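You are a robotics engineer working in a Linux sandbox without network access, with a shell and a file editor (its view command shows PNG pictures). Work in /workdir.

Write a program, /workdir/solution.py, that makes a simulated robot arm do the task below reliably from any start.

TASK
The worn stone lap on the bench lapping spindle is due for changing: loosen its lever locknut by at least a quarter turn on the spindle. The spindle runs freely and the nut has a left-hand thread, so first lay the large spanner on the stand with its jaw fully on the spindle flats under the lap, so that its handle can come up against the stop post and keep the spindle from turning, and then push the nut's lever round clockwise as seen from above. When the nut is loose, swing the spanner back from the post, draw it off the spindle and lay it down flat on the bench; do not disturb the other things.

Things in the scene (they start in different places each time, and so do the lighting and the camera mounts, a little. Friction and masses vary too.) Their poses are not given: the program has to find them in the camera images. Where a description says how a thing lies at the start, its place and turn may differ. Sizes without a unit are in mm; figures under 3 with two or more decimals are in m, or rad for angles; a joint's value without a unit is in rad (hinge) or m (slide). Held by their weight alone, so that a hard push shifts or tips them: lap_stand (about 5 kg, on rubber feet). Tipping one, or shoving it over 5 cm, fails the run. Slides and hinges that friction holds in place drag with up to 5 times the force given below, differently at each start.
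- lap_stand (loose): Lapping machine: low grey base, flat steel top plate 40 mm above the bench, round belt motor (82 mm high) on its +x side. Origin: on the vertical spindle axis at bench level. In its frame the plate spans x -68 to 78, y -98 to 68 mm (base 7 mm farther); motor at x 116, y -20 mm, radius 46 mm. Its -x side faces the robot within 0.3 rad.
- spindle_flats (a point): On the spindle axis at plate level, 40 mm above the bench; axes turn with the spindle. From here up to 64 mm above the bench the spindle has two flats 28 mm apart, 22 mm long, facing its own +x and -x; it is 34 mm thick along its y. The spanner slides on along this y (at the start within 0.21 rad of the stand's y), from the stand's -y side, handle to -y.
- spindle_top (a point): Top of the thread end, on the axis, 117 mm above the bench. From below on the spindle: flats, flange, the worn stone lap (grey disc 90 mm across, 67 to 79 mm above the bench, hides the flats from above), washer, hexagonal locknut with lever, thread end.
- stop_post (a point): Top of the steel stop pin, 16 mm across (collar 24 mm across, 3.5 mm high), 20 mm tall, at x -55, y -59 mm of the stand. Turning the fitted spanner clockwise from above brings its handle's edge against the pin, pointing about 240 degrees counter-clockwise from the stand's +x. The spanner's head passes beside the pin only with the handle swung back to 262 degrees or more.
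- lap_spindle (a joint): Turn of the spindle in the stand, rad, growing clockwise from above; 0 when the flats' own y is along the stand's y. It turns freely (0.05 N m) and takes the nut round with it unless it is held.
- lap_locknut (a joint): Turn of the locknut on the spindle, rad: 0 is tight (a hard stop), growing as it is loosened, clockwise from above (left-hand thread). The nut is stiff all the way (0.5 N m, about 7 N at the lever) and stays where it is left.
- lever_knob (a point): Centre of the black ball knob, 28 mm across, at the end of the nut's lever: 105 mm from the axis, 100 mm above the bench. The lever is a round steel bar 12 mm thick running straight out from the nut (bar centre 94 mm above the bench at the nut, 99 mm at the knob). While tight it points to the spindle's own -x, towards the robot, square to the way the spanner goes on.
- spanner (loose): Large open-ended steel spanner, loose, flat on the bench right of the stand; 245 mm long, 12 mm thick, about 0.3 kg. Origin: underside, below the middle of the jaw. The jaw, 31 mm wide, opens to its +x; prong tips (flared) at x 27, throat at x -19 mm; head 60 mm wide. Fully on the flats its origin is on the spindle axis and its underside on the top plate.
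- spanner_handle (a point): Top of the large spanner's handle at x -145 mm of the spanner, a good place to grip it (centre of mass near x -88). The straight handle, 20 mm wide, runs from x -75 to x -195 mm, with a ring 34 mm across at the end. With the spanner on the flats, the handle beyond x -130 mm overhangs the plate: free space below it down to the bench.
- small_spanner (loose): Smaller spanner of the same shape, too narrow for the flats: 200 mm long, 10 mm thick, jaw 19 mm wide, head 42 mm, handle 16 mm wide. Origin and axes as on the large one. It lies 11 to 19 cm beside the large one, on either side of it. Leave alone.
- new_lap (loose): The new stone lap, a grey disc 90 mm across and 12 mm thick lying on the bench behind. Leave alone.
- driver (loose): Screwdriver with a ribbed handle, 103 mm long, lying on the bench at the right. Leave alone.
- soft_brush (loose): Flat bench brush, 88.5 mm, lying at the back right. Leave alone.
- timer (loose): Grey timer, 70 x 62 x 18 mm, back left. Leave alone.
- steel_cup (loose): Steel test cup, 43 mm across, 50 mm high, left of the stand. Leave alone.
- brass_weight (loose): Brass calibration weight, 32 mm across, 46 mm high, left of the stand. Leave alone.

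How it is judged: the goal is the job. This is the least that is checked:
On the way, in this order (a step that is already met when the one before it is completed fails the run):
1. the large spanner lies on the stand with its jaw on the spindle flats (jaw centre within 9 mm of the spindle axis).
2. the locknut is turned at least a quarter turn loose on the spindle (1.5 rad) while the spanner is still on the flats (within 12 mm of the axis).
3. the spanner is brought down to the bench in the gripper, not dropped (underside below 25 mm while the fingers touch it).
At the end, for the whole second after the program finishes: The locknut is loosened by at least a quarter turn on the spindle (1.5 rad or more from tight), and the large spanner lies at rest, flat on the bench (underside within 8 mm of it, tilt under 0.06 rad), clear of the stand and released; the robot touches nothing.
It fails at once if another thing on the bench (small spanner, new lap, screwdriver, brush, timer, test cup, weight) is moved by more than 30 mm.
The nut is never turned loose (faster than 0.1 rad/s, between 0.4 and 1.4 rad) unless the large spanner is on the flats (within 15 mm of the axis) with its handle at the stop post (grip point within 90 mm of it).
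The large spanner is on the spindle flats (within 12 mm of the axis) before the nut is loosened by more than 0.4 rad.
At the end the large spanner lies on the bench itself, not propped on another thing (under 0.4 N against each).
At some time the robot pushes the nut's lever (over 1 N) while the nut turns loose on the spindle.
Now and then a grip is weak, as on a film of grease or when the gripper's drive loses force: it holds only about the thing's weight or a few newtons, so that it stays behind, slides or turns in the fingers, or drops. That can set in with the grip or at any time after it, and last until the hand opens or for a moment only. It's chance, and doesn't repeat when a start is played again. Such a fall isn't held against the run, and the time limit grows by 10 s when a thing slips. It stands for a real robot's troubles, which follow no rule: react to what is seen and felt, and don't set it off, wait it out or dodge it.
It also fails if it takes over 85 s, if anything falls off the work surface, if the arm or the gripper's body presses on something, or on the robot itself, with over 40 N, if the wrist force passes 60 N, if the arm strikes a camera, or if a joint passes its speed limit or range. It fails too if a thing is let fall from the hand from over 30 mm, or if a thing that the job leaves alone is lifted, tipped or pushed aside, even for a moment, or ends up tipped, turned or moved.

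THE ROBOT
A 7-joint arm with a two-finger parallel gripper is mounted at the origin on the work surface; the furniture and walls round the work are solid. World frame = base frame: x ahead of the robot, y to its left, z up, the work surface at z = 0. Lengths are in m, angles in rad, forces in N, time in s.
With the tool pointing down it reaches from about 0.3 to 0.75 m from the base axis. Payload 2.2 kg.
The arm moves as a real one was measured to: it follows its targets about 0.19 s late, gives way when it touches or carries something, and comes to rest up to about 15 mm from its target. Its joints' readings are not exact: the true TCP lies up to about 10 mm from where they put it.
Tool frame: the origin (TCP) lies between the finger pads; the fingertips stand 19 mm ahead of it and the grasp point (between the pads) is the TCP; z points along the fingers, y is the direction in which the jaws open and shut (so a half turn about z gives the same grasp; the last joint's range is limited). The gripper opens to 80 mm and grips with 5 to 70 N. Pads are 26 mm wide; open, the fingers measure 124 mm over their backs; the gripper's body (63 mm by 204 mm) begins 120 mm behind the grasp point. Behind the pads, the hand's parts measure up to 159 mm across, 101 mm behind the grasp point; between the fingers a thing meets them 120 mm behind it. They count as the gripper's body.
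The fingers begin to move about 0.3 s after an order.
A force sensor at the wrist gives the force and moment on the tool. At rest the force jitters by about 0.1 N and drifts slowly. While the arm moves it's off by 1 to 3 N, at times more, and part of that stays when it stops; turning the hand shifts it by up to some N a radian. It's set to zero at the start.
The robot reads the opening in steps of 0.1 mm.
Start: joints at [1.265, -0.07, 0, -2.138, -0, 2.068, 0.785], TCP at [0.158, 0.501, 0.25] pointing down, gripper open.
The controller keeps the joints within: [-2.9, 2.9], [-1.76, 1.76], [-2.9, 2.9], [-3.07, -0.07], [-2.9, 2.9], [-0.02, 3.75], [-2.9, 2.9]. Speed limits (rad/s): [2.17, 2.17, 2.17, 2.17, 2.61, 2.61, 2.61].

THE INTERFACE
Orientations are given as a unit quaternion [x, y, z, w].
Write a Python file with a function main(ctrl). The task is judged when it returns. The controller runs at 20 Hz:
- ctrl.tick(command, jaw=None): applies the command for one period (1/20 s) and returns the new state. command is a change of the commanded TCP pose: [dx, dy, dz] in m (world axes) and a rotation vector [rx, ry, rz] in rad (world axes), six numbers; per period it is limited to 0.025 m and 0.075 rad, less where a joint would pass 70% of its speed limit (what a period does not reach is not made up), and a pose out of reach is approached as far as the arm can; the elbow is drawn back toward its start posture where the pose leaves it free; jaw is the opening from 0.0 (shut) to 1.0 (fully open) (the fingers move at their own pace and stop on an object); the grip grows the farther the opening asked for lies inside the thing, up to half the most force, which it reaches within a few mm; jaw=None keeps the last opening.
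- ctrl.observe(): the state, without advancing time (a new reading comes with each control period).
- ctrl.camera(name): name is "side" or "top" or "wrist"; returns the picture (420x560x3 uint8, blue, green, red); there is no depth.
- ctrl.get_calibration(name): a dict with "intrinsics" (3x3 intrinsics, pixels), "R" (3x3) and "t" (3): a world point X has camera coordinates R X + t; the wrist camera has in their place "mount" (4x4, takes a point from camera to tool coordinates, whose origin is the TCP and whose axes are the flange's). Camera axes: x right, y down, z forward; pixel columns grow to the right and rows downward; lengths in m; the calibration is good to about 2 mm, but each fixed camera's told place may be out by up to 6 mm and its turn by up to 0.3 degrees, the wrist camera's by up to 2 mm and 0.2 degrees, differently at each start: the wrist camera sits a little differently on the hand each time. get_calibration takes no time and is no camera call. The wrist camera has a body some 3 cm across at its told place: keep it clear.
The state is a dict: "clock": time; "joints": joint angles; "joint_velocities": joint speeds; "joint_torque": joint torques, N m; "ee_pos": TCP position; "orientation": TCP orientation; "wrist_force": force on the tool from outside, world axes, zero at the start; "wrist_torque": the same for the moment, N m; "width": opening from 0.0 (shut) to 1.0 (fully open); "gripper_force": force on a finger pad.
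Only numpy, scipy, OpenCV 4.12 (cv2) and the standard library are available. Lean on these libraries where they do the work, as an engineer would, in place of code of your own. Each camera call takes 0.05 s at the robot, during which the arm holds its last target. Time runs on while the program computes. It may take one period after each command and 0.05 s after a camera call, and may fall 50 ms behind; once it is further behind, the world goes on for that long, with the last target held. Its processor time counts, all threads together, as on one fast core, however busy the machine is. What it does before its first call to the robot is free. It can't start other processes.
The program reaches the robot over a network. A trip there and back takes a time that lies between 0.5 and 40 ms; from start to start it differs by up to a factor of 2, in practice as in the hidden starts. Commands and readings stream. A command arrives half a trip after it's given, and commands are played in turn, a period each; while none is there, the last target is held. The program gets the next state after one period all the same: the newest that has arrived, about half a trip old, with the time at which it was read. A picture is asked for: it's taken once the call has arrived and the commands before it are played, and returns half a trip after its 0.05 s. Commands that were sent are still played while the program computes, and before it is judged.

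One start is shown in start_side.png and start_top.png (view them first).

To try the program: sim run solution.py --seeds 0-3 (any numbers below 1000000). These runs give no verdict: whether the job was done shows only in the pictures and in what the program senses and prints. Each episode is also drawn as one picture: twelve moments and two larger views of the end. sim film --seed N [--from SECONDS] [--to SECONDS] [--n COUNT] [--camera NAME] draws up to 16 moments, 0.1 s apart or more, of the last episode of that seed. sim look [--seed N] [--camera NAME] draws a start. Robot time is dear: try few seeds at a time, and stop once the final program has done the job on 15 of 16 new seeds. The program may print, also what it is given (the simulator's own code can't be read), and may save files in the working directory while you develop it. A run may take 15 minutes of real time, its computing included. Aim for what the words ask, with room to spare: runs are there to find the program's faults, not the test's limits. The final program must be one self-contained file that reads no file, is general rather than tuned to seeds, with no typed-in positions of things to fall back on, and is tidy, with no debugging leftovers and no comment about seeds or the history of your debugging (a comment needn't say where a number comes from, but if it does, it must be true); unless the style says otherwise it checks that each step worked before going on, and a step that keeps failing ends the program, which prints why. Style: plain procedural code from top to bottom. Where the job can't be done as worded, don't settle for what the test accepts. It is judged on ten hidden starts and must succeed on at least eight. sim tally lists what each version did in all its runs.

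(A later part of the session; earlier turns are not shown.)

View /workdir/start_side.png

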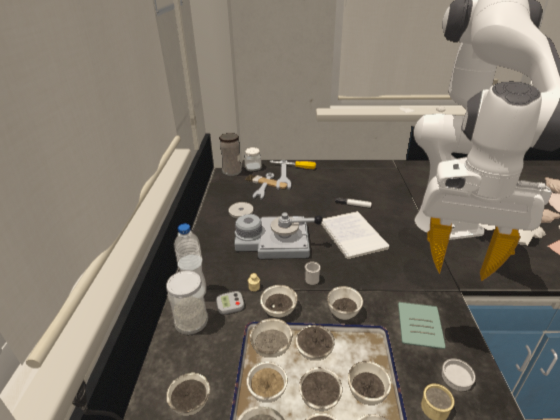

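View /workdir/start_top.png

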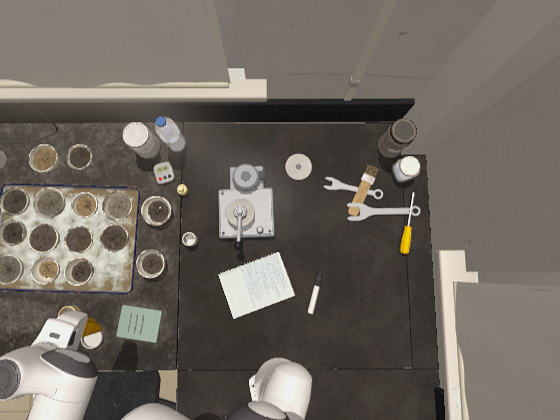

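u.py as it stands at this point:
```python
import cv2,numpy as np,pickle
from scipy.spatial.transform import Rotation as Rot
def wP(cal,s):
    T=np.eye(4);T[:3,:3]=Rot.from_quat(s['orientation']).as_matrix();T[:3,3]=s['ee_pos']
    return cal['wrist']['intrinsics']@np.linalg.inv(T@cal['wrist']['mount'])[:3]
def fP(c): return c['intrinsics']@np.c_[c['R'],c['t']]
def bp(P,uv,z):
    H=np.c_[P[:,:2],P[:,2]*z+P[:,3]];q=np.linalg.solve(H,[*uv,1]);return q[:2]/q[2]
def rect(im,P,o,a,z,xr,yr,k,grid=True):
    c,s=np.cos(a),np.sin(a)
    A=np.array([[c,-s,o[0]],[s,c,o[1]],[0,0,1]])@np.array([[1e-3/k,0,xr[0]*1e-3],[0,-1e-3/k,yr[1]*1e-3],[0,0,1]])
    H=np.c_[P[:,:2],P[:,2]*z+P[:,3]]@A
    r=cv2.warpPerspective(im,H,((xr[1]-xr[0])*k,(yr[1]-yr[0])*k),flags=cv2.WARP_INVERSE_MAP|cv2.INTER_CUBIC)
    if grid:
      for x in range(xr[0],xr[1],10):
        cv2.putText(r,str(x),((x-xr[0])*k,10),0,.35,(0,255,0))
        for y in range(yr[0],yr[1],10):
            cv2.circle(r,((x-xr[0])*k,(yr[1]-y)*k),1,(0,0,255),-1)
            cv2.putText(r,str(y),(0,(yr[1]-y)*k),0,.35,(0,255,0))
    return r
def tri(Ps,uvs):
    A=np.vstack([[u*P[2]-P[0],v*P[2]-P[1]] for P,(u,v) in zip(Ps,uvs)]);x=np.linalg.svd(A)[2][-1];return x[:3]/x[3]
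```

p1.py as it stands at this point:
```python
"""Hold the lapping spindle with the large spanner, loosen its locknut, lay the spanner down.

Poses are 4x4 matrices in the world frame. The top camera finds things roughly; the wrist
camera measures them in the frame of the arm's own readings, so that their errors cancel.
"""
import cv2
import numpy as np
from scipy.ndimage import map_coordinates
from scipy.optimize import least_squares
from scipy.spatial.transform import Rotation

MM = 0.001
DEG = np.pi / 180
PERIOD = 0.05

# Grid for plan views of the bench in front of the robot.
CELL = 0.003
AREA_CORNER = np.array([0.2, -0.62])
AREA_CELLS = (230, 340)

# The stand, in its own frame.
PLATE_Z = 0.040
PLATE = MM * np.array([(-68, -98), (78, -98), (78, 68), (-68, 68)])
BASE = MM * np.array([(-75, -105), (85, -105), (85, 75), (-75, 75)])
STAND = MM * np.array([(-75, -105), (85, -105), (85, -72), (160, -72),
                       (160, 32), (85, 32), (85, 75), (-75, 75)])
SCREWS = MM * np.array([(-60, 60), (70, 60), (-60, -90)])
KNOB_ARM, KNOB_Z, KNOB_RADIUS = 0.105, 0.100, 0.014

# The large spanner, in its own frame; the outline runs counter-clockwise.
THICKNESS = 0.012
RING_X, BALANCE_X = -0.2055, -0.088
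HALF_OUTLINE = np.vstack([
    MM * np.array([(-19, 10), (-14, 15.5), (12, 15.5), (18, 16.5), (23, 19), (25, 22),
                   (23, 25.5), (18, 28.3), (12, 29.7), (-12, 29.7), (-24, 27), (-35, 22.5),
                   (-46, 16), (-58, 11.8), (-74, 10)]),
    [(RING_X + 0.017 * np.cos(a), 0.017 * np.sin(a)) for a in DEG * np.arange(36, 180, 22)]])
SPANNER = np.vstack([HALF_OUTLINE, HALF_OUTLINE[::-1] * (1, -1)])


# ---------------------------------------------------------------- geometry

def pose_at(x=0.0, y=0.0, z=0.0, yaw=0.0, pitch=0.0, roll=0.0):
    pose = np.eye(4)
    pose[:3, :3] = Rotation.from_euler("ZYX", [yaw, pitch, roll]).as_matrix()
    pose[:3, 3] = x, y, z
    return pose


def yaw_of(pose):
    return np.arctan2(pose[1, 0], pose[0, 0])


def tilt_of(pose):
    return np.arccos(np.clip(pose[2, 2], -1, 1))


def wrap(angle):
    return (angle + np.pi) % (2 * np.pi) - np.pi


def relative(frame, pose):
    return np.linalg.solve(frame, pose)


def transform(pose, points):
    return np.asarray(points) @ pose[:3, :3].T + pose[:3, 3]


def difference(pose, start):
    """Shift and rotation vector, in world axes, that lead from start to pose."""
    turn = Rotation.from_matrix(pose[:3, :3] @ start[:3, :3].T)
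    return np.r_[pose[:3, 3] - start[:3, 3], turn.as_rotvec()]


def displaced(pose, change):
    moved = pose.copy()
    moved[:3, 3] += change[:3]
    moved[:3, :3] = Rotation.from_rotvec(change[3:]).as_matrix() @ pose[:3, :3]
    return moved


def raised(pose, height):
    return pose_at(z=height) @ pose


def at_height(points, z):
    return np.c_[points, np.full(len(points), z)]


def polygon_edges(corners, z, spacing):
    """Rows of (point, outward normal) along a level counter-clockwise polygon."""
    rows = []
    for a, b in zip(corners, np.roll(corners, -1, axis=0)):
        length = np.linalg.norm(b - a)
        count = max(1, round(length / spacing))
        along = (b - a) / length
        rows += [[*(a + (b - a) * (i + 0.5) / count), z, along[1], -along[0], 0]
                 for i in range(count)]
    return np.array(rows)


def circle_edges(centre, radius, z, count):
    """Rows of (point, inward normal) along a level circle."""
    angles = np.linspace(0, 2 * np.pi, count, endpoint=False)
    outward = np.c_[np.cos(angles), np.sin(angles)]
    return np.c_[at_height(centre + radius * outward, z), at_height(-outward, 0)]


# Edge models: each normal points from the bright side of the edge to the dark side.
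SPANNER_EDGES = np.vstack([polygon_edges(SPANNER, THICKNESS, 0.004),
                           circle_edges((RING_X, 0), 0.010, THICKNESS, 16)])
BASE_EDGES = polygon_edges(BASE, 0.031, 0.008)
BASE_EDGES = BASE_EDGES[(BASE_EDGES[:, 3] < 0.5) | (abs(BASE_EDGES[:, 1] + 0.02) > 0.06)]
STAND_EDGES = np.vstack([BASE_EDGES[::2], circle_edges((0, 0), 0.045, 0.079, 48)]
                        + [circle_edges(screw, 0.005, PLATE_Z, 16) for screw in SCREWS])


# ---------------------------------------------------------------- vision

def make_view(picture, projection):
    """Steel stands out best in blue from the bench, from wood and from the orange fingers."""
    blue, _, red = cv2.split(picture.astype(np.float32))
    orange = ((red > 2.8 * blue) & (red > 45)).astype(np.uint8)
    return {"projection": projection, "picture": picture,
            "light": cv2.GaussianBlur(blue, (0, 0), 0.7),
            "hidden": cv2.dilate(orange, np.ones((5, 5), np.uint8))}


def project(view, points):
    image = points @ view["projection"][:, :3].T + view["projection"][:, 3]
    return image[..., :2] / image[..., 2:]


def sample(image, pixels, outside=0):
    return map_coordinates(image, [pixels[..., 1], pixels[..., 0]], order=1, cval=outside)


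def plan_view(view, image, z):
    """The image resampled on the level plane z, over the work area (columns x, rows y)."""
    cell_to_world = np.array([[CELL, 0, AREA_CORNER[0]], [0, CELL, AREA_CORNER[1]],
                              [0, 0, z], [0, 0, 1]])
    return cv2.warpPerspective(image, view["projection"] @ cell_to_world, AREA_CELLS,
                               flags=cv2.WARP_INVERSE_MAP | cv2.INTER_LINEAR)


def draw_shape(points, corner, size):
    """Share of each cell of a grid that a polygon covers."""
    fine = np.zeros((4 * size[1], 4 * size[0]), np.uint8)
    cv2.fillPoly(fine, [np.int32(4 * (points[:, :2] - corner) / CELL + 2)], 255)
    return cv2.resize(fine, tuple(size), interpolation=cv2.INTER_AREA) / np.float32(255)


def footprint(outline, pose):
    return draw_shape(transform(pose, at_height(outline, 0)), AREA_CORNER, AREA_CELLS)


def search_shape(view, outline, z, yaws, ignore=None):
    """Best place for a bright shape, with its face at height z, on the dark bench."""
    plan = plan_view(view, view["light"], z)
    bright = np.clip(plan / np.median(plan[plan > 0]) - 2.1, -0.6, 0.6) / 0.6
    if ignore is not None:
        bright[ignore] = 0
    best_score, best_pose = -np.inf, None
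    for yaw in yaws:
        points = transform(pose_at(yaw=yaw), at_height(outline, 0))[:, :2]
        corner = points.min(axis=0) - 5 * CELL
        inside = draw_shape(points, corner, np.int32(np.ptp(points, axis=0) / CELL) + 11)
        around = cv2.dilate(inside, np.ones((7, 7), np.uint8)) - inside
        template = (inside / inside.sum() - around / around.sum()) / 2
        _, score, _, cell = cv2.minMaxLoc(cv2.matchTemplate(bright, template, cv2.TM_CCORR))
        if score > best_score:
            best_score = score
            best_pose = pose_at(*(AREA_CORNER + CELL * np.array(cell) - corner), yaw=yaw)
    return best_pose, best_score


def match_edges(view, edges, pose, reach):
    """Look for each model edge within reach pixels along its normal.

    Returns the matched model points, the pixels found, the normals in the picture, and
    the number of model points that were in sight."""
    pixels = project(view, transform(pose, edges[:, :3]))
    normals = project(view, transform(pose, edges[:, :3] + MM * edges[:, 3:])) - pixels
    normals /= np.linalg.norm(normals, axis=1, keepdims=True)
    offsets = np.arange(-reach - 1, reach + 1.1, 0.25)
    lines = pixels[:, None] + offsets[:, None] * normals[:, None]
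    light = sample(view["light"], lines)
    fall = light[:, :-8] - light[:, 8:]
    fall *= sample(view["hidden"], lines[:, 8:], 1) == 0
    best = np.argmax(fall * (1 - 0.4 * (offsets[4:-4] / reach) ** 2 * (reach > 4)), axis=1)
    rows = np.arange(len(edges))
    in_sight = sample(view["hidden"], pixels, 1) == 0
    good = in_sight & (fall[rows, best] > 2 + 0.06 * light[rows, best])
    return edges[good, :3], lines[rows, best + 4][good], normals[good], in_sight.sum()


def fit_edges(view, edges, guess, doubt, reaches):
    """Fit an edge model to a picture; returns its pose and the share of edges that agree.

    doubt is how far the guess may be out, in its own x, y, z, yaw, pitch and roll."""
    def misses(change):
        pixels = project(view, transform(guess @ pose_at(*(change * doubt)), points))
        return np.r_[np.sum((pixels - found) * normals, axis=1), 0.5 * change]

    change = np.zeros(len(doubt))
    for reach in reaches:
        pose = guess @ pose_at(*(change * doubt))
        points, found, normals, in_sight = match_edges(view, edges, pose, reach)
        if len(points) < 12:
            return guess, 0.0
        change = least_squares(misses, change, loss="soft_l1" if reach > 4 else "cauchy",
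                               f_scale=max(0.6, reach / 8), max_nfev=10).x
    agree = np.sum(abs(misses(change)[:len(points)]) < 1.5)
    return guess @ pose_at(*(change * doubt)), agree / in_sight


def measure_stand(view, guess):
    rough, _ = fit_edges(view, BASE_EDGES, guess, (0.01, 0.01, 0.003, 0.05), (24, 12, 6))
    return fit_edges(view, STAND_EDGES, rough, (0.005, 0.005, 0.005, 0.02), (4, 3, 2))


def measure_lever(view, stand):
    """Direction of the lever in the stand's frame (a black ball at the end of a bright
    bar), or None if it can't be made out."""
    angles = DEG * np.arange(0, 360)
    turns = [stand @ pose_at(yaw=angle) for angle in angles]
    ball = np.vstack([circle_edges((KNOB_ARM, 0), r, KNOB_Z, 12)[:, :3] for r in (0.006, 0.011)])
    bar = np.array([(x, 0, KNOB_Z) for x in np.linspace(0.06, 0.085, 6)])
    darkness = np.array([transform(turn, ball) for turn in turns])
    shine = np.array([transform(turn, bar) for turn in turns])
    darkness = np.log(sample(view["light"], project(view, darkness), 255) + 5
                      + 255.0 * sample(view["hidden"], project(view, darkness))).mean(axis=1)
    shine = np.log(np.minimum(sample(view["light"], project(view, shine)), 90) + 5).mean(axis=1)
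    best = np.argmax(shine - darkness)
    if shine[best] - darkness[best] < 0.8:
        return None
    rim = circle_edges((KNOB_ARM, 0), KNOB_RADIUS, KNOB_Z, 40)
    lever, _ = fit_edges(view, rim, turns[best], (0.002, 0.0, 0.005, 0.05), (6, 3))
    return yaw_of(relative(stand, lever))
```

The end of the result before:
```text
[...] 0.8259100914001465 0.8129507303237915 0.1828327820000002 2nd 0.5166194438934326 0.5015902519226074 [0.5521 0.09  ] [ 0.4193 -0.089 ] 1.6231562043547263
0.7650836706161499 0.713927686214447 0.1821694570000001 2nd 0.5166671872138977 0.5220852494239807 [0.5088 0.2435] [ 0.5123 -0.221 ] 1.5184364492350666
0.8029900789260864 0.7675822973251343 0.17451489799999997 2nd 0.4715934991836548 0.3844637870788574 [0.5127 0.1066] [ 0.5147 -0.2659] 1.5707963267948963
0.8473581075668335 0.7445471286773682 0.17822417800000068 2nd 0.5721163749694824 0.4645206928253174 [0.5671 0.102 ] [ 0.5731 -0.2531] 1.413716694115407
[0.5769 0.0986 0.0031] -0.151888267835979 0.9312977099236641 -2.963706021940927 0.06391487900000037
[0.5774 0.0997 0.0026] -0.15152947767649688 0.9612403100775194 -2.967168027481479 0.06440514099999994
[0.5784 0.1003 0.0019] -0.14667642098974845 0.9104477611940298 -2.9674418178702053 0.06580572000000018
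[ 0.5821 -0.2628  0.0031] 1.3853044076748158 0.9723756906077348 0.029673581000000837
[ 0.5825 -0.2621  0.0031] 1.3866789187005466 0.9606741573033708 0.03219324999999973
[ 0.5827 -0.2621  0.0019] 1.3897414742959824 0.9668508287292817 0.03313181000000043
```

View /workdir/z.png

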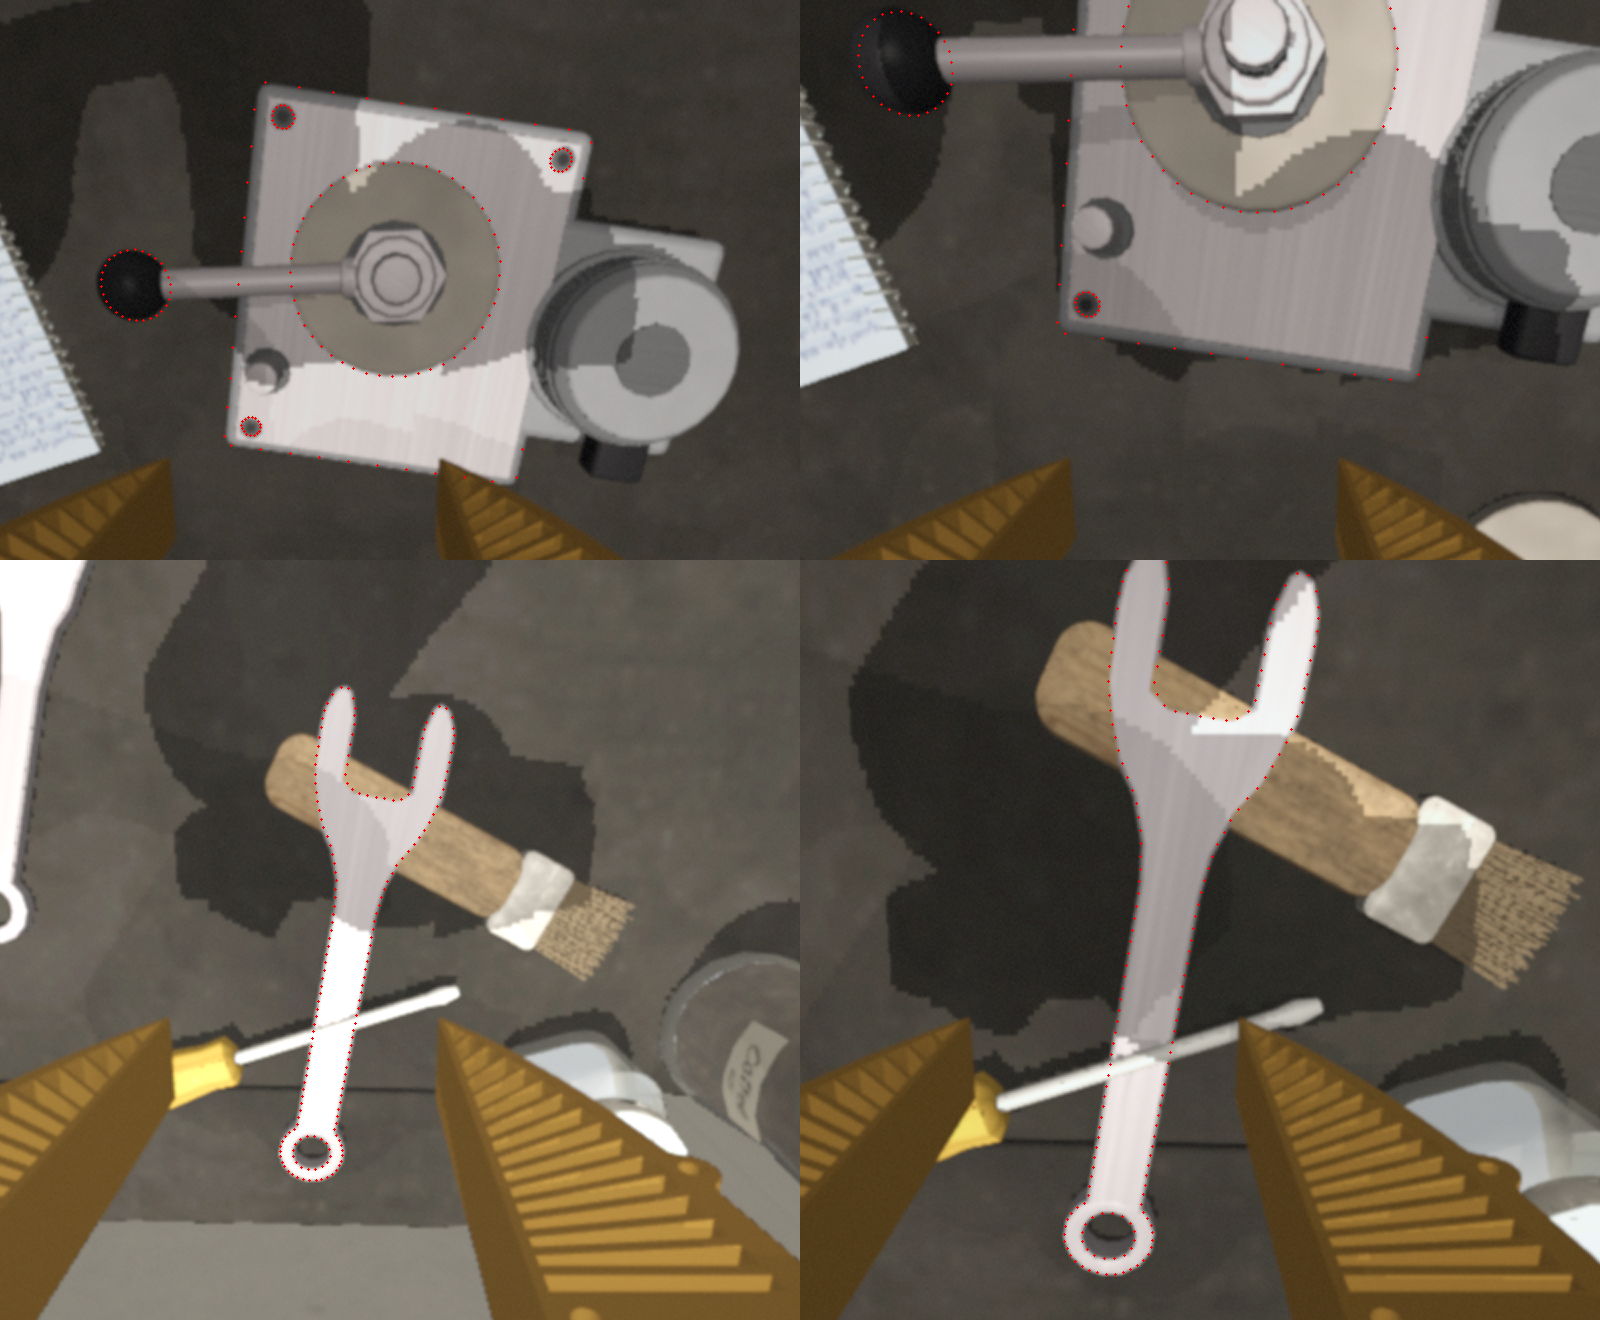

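```bash
cd /workdir; cat > p2.py <<'E'


def find_free_place(view, stand, spanner):
    """The spanner pose near the stand that has the most bare bench around it."""
    plan = plan_view(view, view["picture"].max(axis=2).astype(np.float32), 0.005)
    shade = plan / np.median(plan[plan > 0])
    taken = np.uint8(shade > 1.6) | cv2.erode(np.uint8(shade < 0.7), np.ones((3, 3), np.uint8))
    taken[cv2.dilate(footprint(SPANNER, spanner), np.ones((7, 7), np.uint8)) > 0] = 0
    taken[footprint(STAND, stand) > 0] = 1
    room = CELL * cv2.distanceTransform(1 - taken, cv2.DIST_L2, 5)
    places = np.mgrid[-0.2:0.12:0.01, -0.4:-0.13:0.01].reshape(2, -1).T + stand[:2, 3]
    best_score, best_pose = -np.inf, None
    for yaw in DEG * np.arange(60, 121, 10):
        outline = transform(pose_at(yaw=yaw), SPANNER_EDGES[::3, :3])[:, :2]
        clearance = sample(room, (places[:, None] + outline - AREA_CORNER) / CELL).min(axis=1)
        reach = np.linalg.norm(places + outline.mean(axis=0), axis=1)
        score = (np.minimum(clearance, 0.06) - (abs(reach - 0.55) > 0.14)
                 - 0.03 * np.linalg.norm(places - stand[:2, 3], axis=1))
        if score.max() > best_score:
            best_score, best_pose = score.max(), pose_at(*places[score.argmax()], yaw=yaw)
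    return best_pose


# ---------------------------------------------------------------- arm
# The "hand" frame is the tool frame turned over: z up, x towards the wrist camera.

def connect(ctrl):
    arm = {"ctrl": ctrl, "state": ctrl.observe(), "trim": np.zeros(6), "tare": np.zeros(3),
           "opening": FULL_OPENING}
    arm["command"] = hand_pose(arm)
    arm["goals"] = [hand_pose(arm)] * LAG_PERIODS
    return arm


def hand_pose(arm):
    tool = pose_at(*arm["state"]["ee_pos"])
    tool[:3, :3] = Rotation.from_quat(arm["state"]["orientation"]).as_matrix()
    return tool @ TURN_OVER


def goal_of(arm):
    return arm["goals"][-1]


def force_on(arm):
    return arm["state"]["wrist_force"] - arm["tare"]


def tare(arm):
    arm["tare"] = np.array(arm["state"]["wrist_force"])


def holds_handle(arm):
    return abs(arm["state"]["width"] * FULL_OPENING - HANDLE_WIDTH) < 0.006


def step(arm, goal, precise=True, give=0.0):
    """One period. A trim on the command works off the arm's tracking error, and yields to
    contact forces by give metres per newton and period."""
    arm["goals"] = arm["goals"][1:] + [goal]
    axes = np.kron(np.eye(2), goal[:3, :3])
    if precise:
        change = TRIM_GAIN * difference(arm["goals"][0], hand_pose(arm))
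        force = force_on(arm)
        change[:3] += give * (force - np.clip(force, -1.5, 1.5))
        arm["trim"] = np.clip(arm["trim"] + axes.T @ change, -TRIM_LIMIT, TRIM_LIMIT)
    else:
        arm["trim"] *= 0.85
    command = displaced(goal, axes @ arm["trim"])
    change = difference(command, arm["command"])
    change /= max(1, np.linalg.norm(change[:3]) / 0.025, np.linalg.norm(change[3:]) / 0.075)
    arm["state"] = arm["ctrl"].tick(change, jaw=arm["opening"] / FULL_OPENING)
    arm["command"] = displaced(arm["command"], change)


def move(arm, waypoints, speed, give=0.0, stop=None):
    """Move through the waypoints with rounded corners; False if stop() cut the move short."""
    path = [goal_of(arm)]
    for waypoint in waypoints:
        start = path[-1]
        change = difference(waypoint, start)
        seconds = max(np.linalg.norm(change[:3]) / speed, np.linalg.norm(change[3:]) / TURN_SPEED)
        count = max(1, int(np.ceil(seconds / PERIOD)))
        path += [displaced(start, change * (i + 1) / count) for i in range(count)]
    ramp = 8 if speed >= TRAVEL else 4
    path = [path[0]] * (ramp - 2) + path + [path[-1]] * (ramp - 1)
    for i in range(len(path) - ramp + 1):
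        window = np.array(path[i:i + ramp])
        goal = window.mean(axis=0)
        goal[:3, :3] = Rotation.from_matrix(window[:, :3, :3]).mean().as_matrix()
        step(arm, goal, speed < TRAVEL, give)
        if stop is not None and stop():
            return False
    return True


def wait(arm, seconds, give=0.0):
    for _ in range(round(seconds / PERIOD)):
        step(arm, goal_of(arm), give=give)


def settle(arm, tolerance, seconds=1.5):
    """Wait until the hand is nearly still and within tolerance of its goal."""
    for _ in range(round(seconds / PERIOD)):
        before = hand_pose(arm)
        step(arm, goal_of(arm))
        error, drift = (np.linalg.norm(difference(hand_pose(arm), pose) * (1, 1, 1, .1, .1, .1))
                        for pose in (goal_of(arm), before))
        if error < tolerance and drift < 0.0005:
            return


def touch_down(arm, depth):
    """Lower the hand until it feels support, at most by depth; True if it did."""
    tare(arm)
    touched = not move(arm, [raised(goal_of(arm), -depth)], CREEP, SOFT,
                       stop=lambda: force_on(arm)[2] > 4.0)
    rest = raised(goal_of(arm), hand_pose(arm)[2, 3] - goal_of(arm)[2, 3])
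    arm["goals"] = [rest] * LAG_PERIODS
    return touched


def travel(arm, target, height):
    """Rise to height if below it, cross to above the target and come down on it."""
    here = goal_of(arm)
    move(arm, [raised(pose, max(0, height - pose[2, 3])) for pose in (here, target)] + [target],
         TRAVEL)


def top_view(arm):
    camera = arm["ctrl"].get_calibration("top")
    return make_view(arm["ctrl"].camera("top"),
                     camera["intrinsics"] @ np.c_[camera["R"], camera["t"]])


def wrist_view(arm):
    camera = arm["ctrl"].get_calibration("wrist")
    picture = arm["ctrl"].camera("wrist")
    arm["state"] = arm["ctrl"].observe()
    to_camera = np.linalg.inv(hand_pose(arm) @ TURN_OVER @ camera["mount"])
    return make_view(picture, camera["intrinsics"] @ to_camera[:3])
E
python3 - <<'E'
s=open('/workdir/p1.py').read()
s=s.replace('''

# ---------------------------------------------------------------- geometry''','''
# The arm.
TURN_OVER = np.diag([1.0, -1.0, -1.0, 1.0])
FULL_OPENING = 0.080
FINGERTIP = 0.019
LAG_PERIODS = 6
TRIM_GAIN = 0.13
TRIM_LIMIT = np.array([0.05, 0.05, 0.03, 0.15, 0.15, 0.15])
SOFT = 0.0001
TRAVEL, CAREFUL, SLIDE, CREEP, TURN_SPEED = 0.35, 0.10, 0.04, 0.015, 1.3


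# ---------------------------------------------------------------- geometry''').replace("THICKNESS = 0.012","THICKNESS, HANDLE_WIDTH = 0.012, 0.020")
open('/workdir/p1.py','w').write(s)
E
cat > p3.py <<'E'


def on_flats(stand, handle):
    return stand @ pose_at(z=PLATE_Z, yaw=handle - np.pi)

def say(arm,*a): print(round(arm['state']['clock'],2),*a)
def pv(p): return np.r_[p[:3,3]*1e3,Rotation.from_matrix(p[:3,:3]).as_euler('ZYX',degrees=True)].round(1)
def in_hand(arm,grip):
    view=wrist_view(arm)
    sp,q=fit_edges(view,SPANNER_EDGES,hand_pose(arm)@grip,(.005,.003,.002,.03,.03),(16,8,3))
    g=relative(hand_pose(arm),sp); say(arm,'inhand',pv(g),q,arm['state']['width']*80,arm['state']['gripper_force'],force_on(arm))
    return g,view
def look(arm,stand,handle):
    arm['opening']=FULL_OPENING
    travel(arm,on_flats(stand,handle)@pose_at(-.06,0,.15),.16); settle(arm,.01)
    view=wrist_view(arm); stand,q=measure_stand(view,stand); lever=measure_lever(view,stand)%(2*np.pi)
    sp,q2=fit_edges(view,SPANNER_EDGES[SPANNER_EDGES[:,0]<-.11],on_flats(stand,handle),(.005,.003,.001,.03),(16,8,3))
    say(arm,'stand',pv(stand),q,lever/DEG,pv(relative(stand,sp)),q2)
    return stand,lever,sp
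def main(ctrl):
    arm=connect(ctrl); view=top_view(arm)
    stand,a=search_shape(view,STAND,.04,np.arange(-.45,.46,.05));sp,b=search_shape(view,SPANNER,.012,DEG*np.arange(0,360,3))
    place=find_free_place(view,stand,sp)
    stand,lever,_=look(arm,stand,270*DEG)
    arm['opening']=.045
    travel(arm,sp@pose_at(BALANCE_X,0,.07),.16); settle(arm,.01)
    sp,q=fit_edges(wrist_view(arm),SPANNER_EDGES,sp,(.01,.01,.005,.05),(30,14,6,3)); say(arm,'sp',pv(sp),q)
    move(arm,[sp@pose_at(BALANCE_X,0,FINGERTIP+.007)],CAREFUL); settle(arm,.002)
    sp,q=fit_edges(wrist_view(arm),SPANNER_EDGES,sp,(.01,.01,.005,.05),(6,3)); say(arm,'sp',pv(sp),q)
    say(arm,touch_down(arm,.02),pv(relative(sp,hand_pose(arm))))
    arm['opening']=0
    move(arm,[raised(goal_of(arm),.001)],CREEP,SOFT); wait(arm,.9,SOFT)
    grip,_=in_hand(arm,relative(hand_pose(arm),sp))
    move(arm,[raised(goal_of(arm),.05)],CAREFUL);settle(arm,.01)
    grip,_=in_hand(arm,grip); top_view(arm)
    handle=max(lever+np.pi/2,263*DEG); seat=on_flats(stand,handle)
    at=lambda x,z: seat@pose_at(x,0,z)@np.linalg.inv(grip)
    travel(arm,at(-.14,.01),.075); settle(arm,.004)
    grip,_=in_hand(arm,grip); tare(arm)
    move(arm,[at(-.055,.006)],CAREFUL,SOFT); settle(arm,.001); tare(arm)
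    _,view=in_hand(arm,grip); say(arm,pv(relative(seat,hand_pose(arm)@grip)))
    move(arm,[at(.005,.006)],SLIDE,SOFT,stop=lambda:np.linalg.norm(force_on(arm))>12); wait(arm,.4,SOFT)
    say(arm,'in',pv(relative(seat,hand_pose(arm)@grip)),force_on(arm)); in_hand(arm,grip)
    say(arm,touch_down(arm,.016),pv(relative(seat,hand_pose(arm)@grip)))
    wait(arm,.2,SOFT); arm['opening']=.036; wait(arm,.6,SOFT)
    move(arm,[raised(goal_of(arm),.03)],CAREFUL)
    stand,lever,sp=look(arm,stand,handle)
    arm['opening']=0
    def behind(angle,gap=0):
        p=stand@pose_at(yaw=angle)@pose_at(KNOB_ARM,KNOB_RADIUS+.008+gap,KNOB_Z-.002)
        return p@pose_at(yaw=min(0,np.pi-angle-yaw_of(stand)))
    travel(arm,raised(behind(lever,.016),.05),.15)
    move(arm,[behind(lever,.016)],CAREFUL);settle(arm,.004);tare(arm);wrist_view(arm)
    say(arm,'push')
    end=35*DEG
    move(arm,[behind(a) for a in np.linspace(lever,end,20)],.06,stop=lambda:np.linalg.norm(force_on(arm))>45);wait(arm,.3);wrist_view(arm)
    move(arm,[behind(end,.02)],CAREFUL);wait(arm,.3)
    stand,lever,sp=look(arm,stand,240*DEG)
    arm['opening']=.04
    travel(arm,sp@pose_at(-.12,0,.06),.16)
    move(arm,[sp@pose_at(-.12,0,.04)],CAREFUL);settle(arm,.003);wrist_view(arm);tare(arm)
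    move(arm,[sp@pose_at(-.12,0,-grip[2,3])],SLIDE,SOFT);wait(arm,.2,SOFT)
    arm['opening']=0;wait(arm,1,SOFT)
    grip=relative(hand_pose(arm),sp); in_hand(arm,grip)
    move(arm,[raised(on_flats(stand,a*DEG),z)@np.linalg.inv(grip) for a,z in zip(np.linspace(245,270,6),np.linspace(.001,.005,6))],.06,SOFT)
    seat=on_flats(stand,270*DEG); say(arm,'swung')
    move(arm,[at(-.05,.005)],.06,SOFT);move(arm,[at(-.14,.008)],CAREFUL,SOFT);settle(arm,.01)
    grip,_=in_hand(arm,grip)
    travel(arm,raised(place,.04)@np.linalg.inv(grip),.075)
    move(arm,[raised(place,stand[2,3]+.008)@np.linalg.inv(grip)],CAREFUL);settle(arm,.004)
    say(arm,touch_down(arm,.025),pv(hand_pose(arm)@grip))
    arm['opening']=.04;wait(arm,.6,SOFT);move(arm,[raised(goal_of(arm),.08)],CAREFUL)
E
cat > devtail.py <<'E'


import pickle as _pk, types as _ty, hashlib as _h
_L={'log':[],'fits':[],'pics':[]}
_main=main;_step=step;_fit=fit_edges;_mv=make_view
def step(arm,goal,*a,**k):
    _step(arm,goal,*a,**k);_L['log'].append((arm['state'],arm['goals'][0],hand_pose(arm),arm['trim'].copy(),arm['tare'].copy()))
def _now(): return _L['log'][-1][0]['clock'] if _L['log'] else 0
def make_view(p,P):
    _L['pics'].append((_now(),p,P));return _mv(p,P)
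def fit_edges(view,edges,guess,*a,**k):
    r=_fit(view,edges,guess,*a,**k);_L['fits'].append((len(_L['pics'])-1,edges,guess,r));return r
def main(ctrl):
    np.set_printoptions(precision=2,suppress=True,linewidth=200)
    n=_h.md5(np.array(ctrl.get_calibration('top')['t']).tobytes()).hexdigest()[:4];print('log',n)
    try:_main(ctrl)
    finally:_pk.dump(_L,open(f'd/{n}.pkl','wb'))
E
cat > show.py <<'E'
import sys;from u import *;from p1 import *
L=pickle.load(open(f'd/{sys.argv[1]}.pkl','rb'));o=[]
for i,(t,p,P) in enumerate(L['pics']):
    im=p.copy()
    for j,e,g,(r,q) in L['fits']:
        if j==i:
            for x in project({'projection':P},transform(r,e[::2,:3])): cv2.circle(im,tuple(np.int32(np.round(x))),1,(0,0,255),-1)
    cv2.putText(im,f'{i} t={t:.1f}',(5,20),0,.6,(0,255,0),2);o.append(im)
if len(sys.argv)>2:o=[o[int(i)] for i in sys.argv[2].split(',')]
while len(o)%4:o.append(o[0]*0)
cv2.imwrite('z.png',np.vstack([np.hstack(o[i:i+4]) for i in range(0,len(o),4)]))
E
cat > plot.py <<'E'
import sys;from u import *;from p1 import *
L=pickle.load(open(f'd/{sys.argv[1]}.pkl','rb'))['log']
t0,t1=map(float,sys.argv[2:4]) if len(sys.argv)>2 else (0,L[-1][0]['clock'])
L=[l for l in L if t0<=l[0]['clock']<=t1];t=np.array([l[0]['clock'] for l in L])
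d=np.array([np.kron(np.eye(2),l[1][:3,:3]).T@difference(l[2],l[1]) for l in L])*1e3
rows=[('err mm',d[:,:3],8),('err mrad',d[:,3:],40),('trim',np.array([l[3][:3] for l in L])*1e3,40),('F hand',np.array([l[2][:3,:3].T@l[0]['wrist_force'] for l in L]),24),('width,gripF,z',np.array([[l[0]['width']*80,l[0]['gripper_force'],l[2][2,3]*1e3-100] for l in L]),100)]
o=[];W=1800;H=240
for n,y,s in rows:
    im=np.full((H,W,3),255,np.uint8);X=lambda t:(t-t0)/(t1-t0)*W
    for k in range(int(t0),int(t1)+1):
        cv2.line(im,(int(X(k)),0),(int(X(k)),H),(225,)*3);cv2.putText(im,str(k),(int(X(k)),H-4),0,.35,(0,0,0))
    for k in range(8):cv2.line(im,(0,k*H//8),(W,k*H//8),(0,0,0) if k==0 else (150,)*3 if k==4 else (225,)*3)
    for c,col in zip(y.T,[(0,0,255),(0,160,0),(255,0,0)]):cv2.polylines(im,[np.int32(np.c_[X(t),H/2-c/s*H/2])],False,col,1,cv2.LINE_AA)
    cv2.putText(im,f'{n} +-{s}',(5,15),0,.5,(0,0,0));o.append(im)
cv2.imwrite('z2.png',np.vstack(o))
E
cat p1.py p2.py p3.py devtail.py > dev.py; sim run dev.py --seeds 5
```

```text
seed 5: stopped at 35.70 s: the program stopped with an error, or used up its computing time (35.7 s, 0.18 s of it while the program computed)
  peaks (forces smoothed over 0.04 s; joint_speed as a share of its limit): {'wrist_N': 16.37, 'joint_speed': 0.48}
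  printed:
    Traceback (most recent call last):
      File "/workdir/dev.py", line 479, in main
        try:_main(ctrl)
            ~~~~~^^^^^^
      File "/workdir/dev.py", line 449, in main
        stand,lever,sp=look(arm,stand,240*DEG)
                       ~~~~^^^^^^^^^^^^^^^^^^^
      File "/workdir/dev.py", line 407, in look
        view=wrist_view(arm); stand,q=measure_stand(view,stand); lever=measure_lever(view,stand)%(2*np.pi)
                                                                       ~~~~~~~~~~~~~~~~~~~~~~~~~^^~~~~~~~~
    TypeError: unsupported operand type(s) for %: 'NoneType' and 'float'
    log c990
    3.16 stand [577.1 100.6   2.8  -8.6   0.    0. ] 0.937984496124031 190.01422912277783 [ 0. -0. 40. 90.  0.  0.] 0.0
    5.9 sp [ 582.  -261.2    3.9   79.4    0.     0. ] 0.9668508287292817
    8.09 sp [ 582.3 -261.     4.1   79.4    0.     0. ] 0.9506172839506173
    9.34 True [-88.3  -0.1  20.4   0.   -0.1   0.1]
    10.58 inhand [ 87.4  -0.4 -21.2  -0.2   0.2  -0.1] 0.8442622950819673 17.59006211180124 35.4286102502374 [1.53 0.16 1.15]
    11.78 inhand [ 87.3  -0.5 -20.5  -0.2  -0.1  -0.1] 0.8859649122807017 17.472795031055902 34.99840825796127 [-0.33 -0.18 -2.69]
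    14.22 inhand [ 86.8  -0.5 -19.8  -0.2  -0.4  -0.1] 0.8596491228070176 17.472795031055902 34.998359978199005 [-0.43 -0.15 -2.59]
    16.86 inhand [ 86.8   0.  -25.4  -0.1   1.4  -0.1] 0.7982456140350878 17.472795031055902 34.99830275774002 [-0.02 -0.03 -0.01]
    16.86 [-55.1   0.6   6.9  -0.3   0.2  -0. ]
    18.96 in [ 1.7 -0.4  5.3 -0.1  0.4 -0. ] [ 0.09 -3.39 -0.21]
    19.05 inhand [ 91.6   2.  -42.9   0.9   9.   -0.1] 0.4 17.472795031055902 34.9984672665596 [-0.03 -3.7  -0.2 ]
    19.9 True [ 2.  -0.7  0.9 -0.4  0.1 -0.2]
    22.65 stand [576.9 100.6   3.3  -8.7   0.    0. ] 0.9069767441860465 188.811261749744 [ 0.1  2.2 40.9 99.7  0.   0. ] 1.0
    26.55 push
seed 5 drawn, picture: /workdir/pics/film_2_5.png
1 run
```

```bash
cd /workdir; python3 show.py c990; python3 plot.py c990
```

View /workdir/z.png

View /workdir/z2.png

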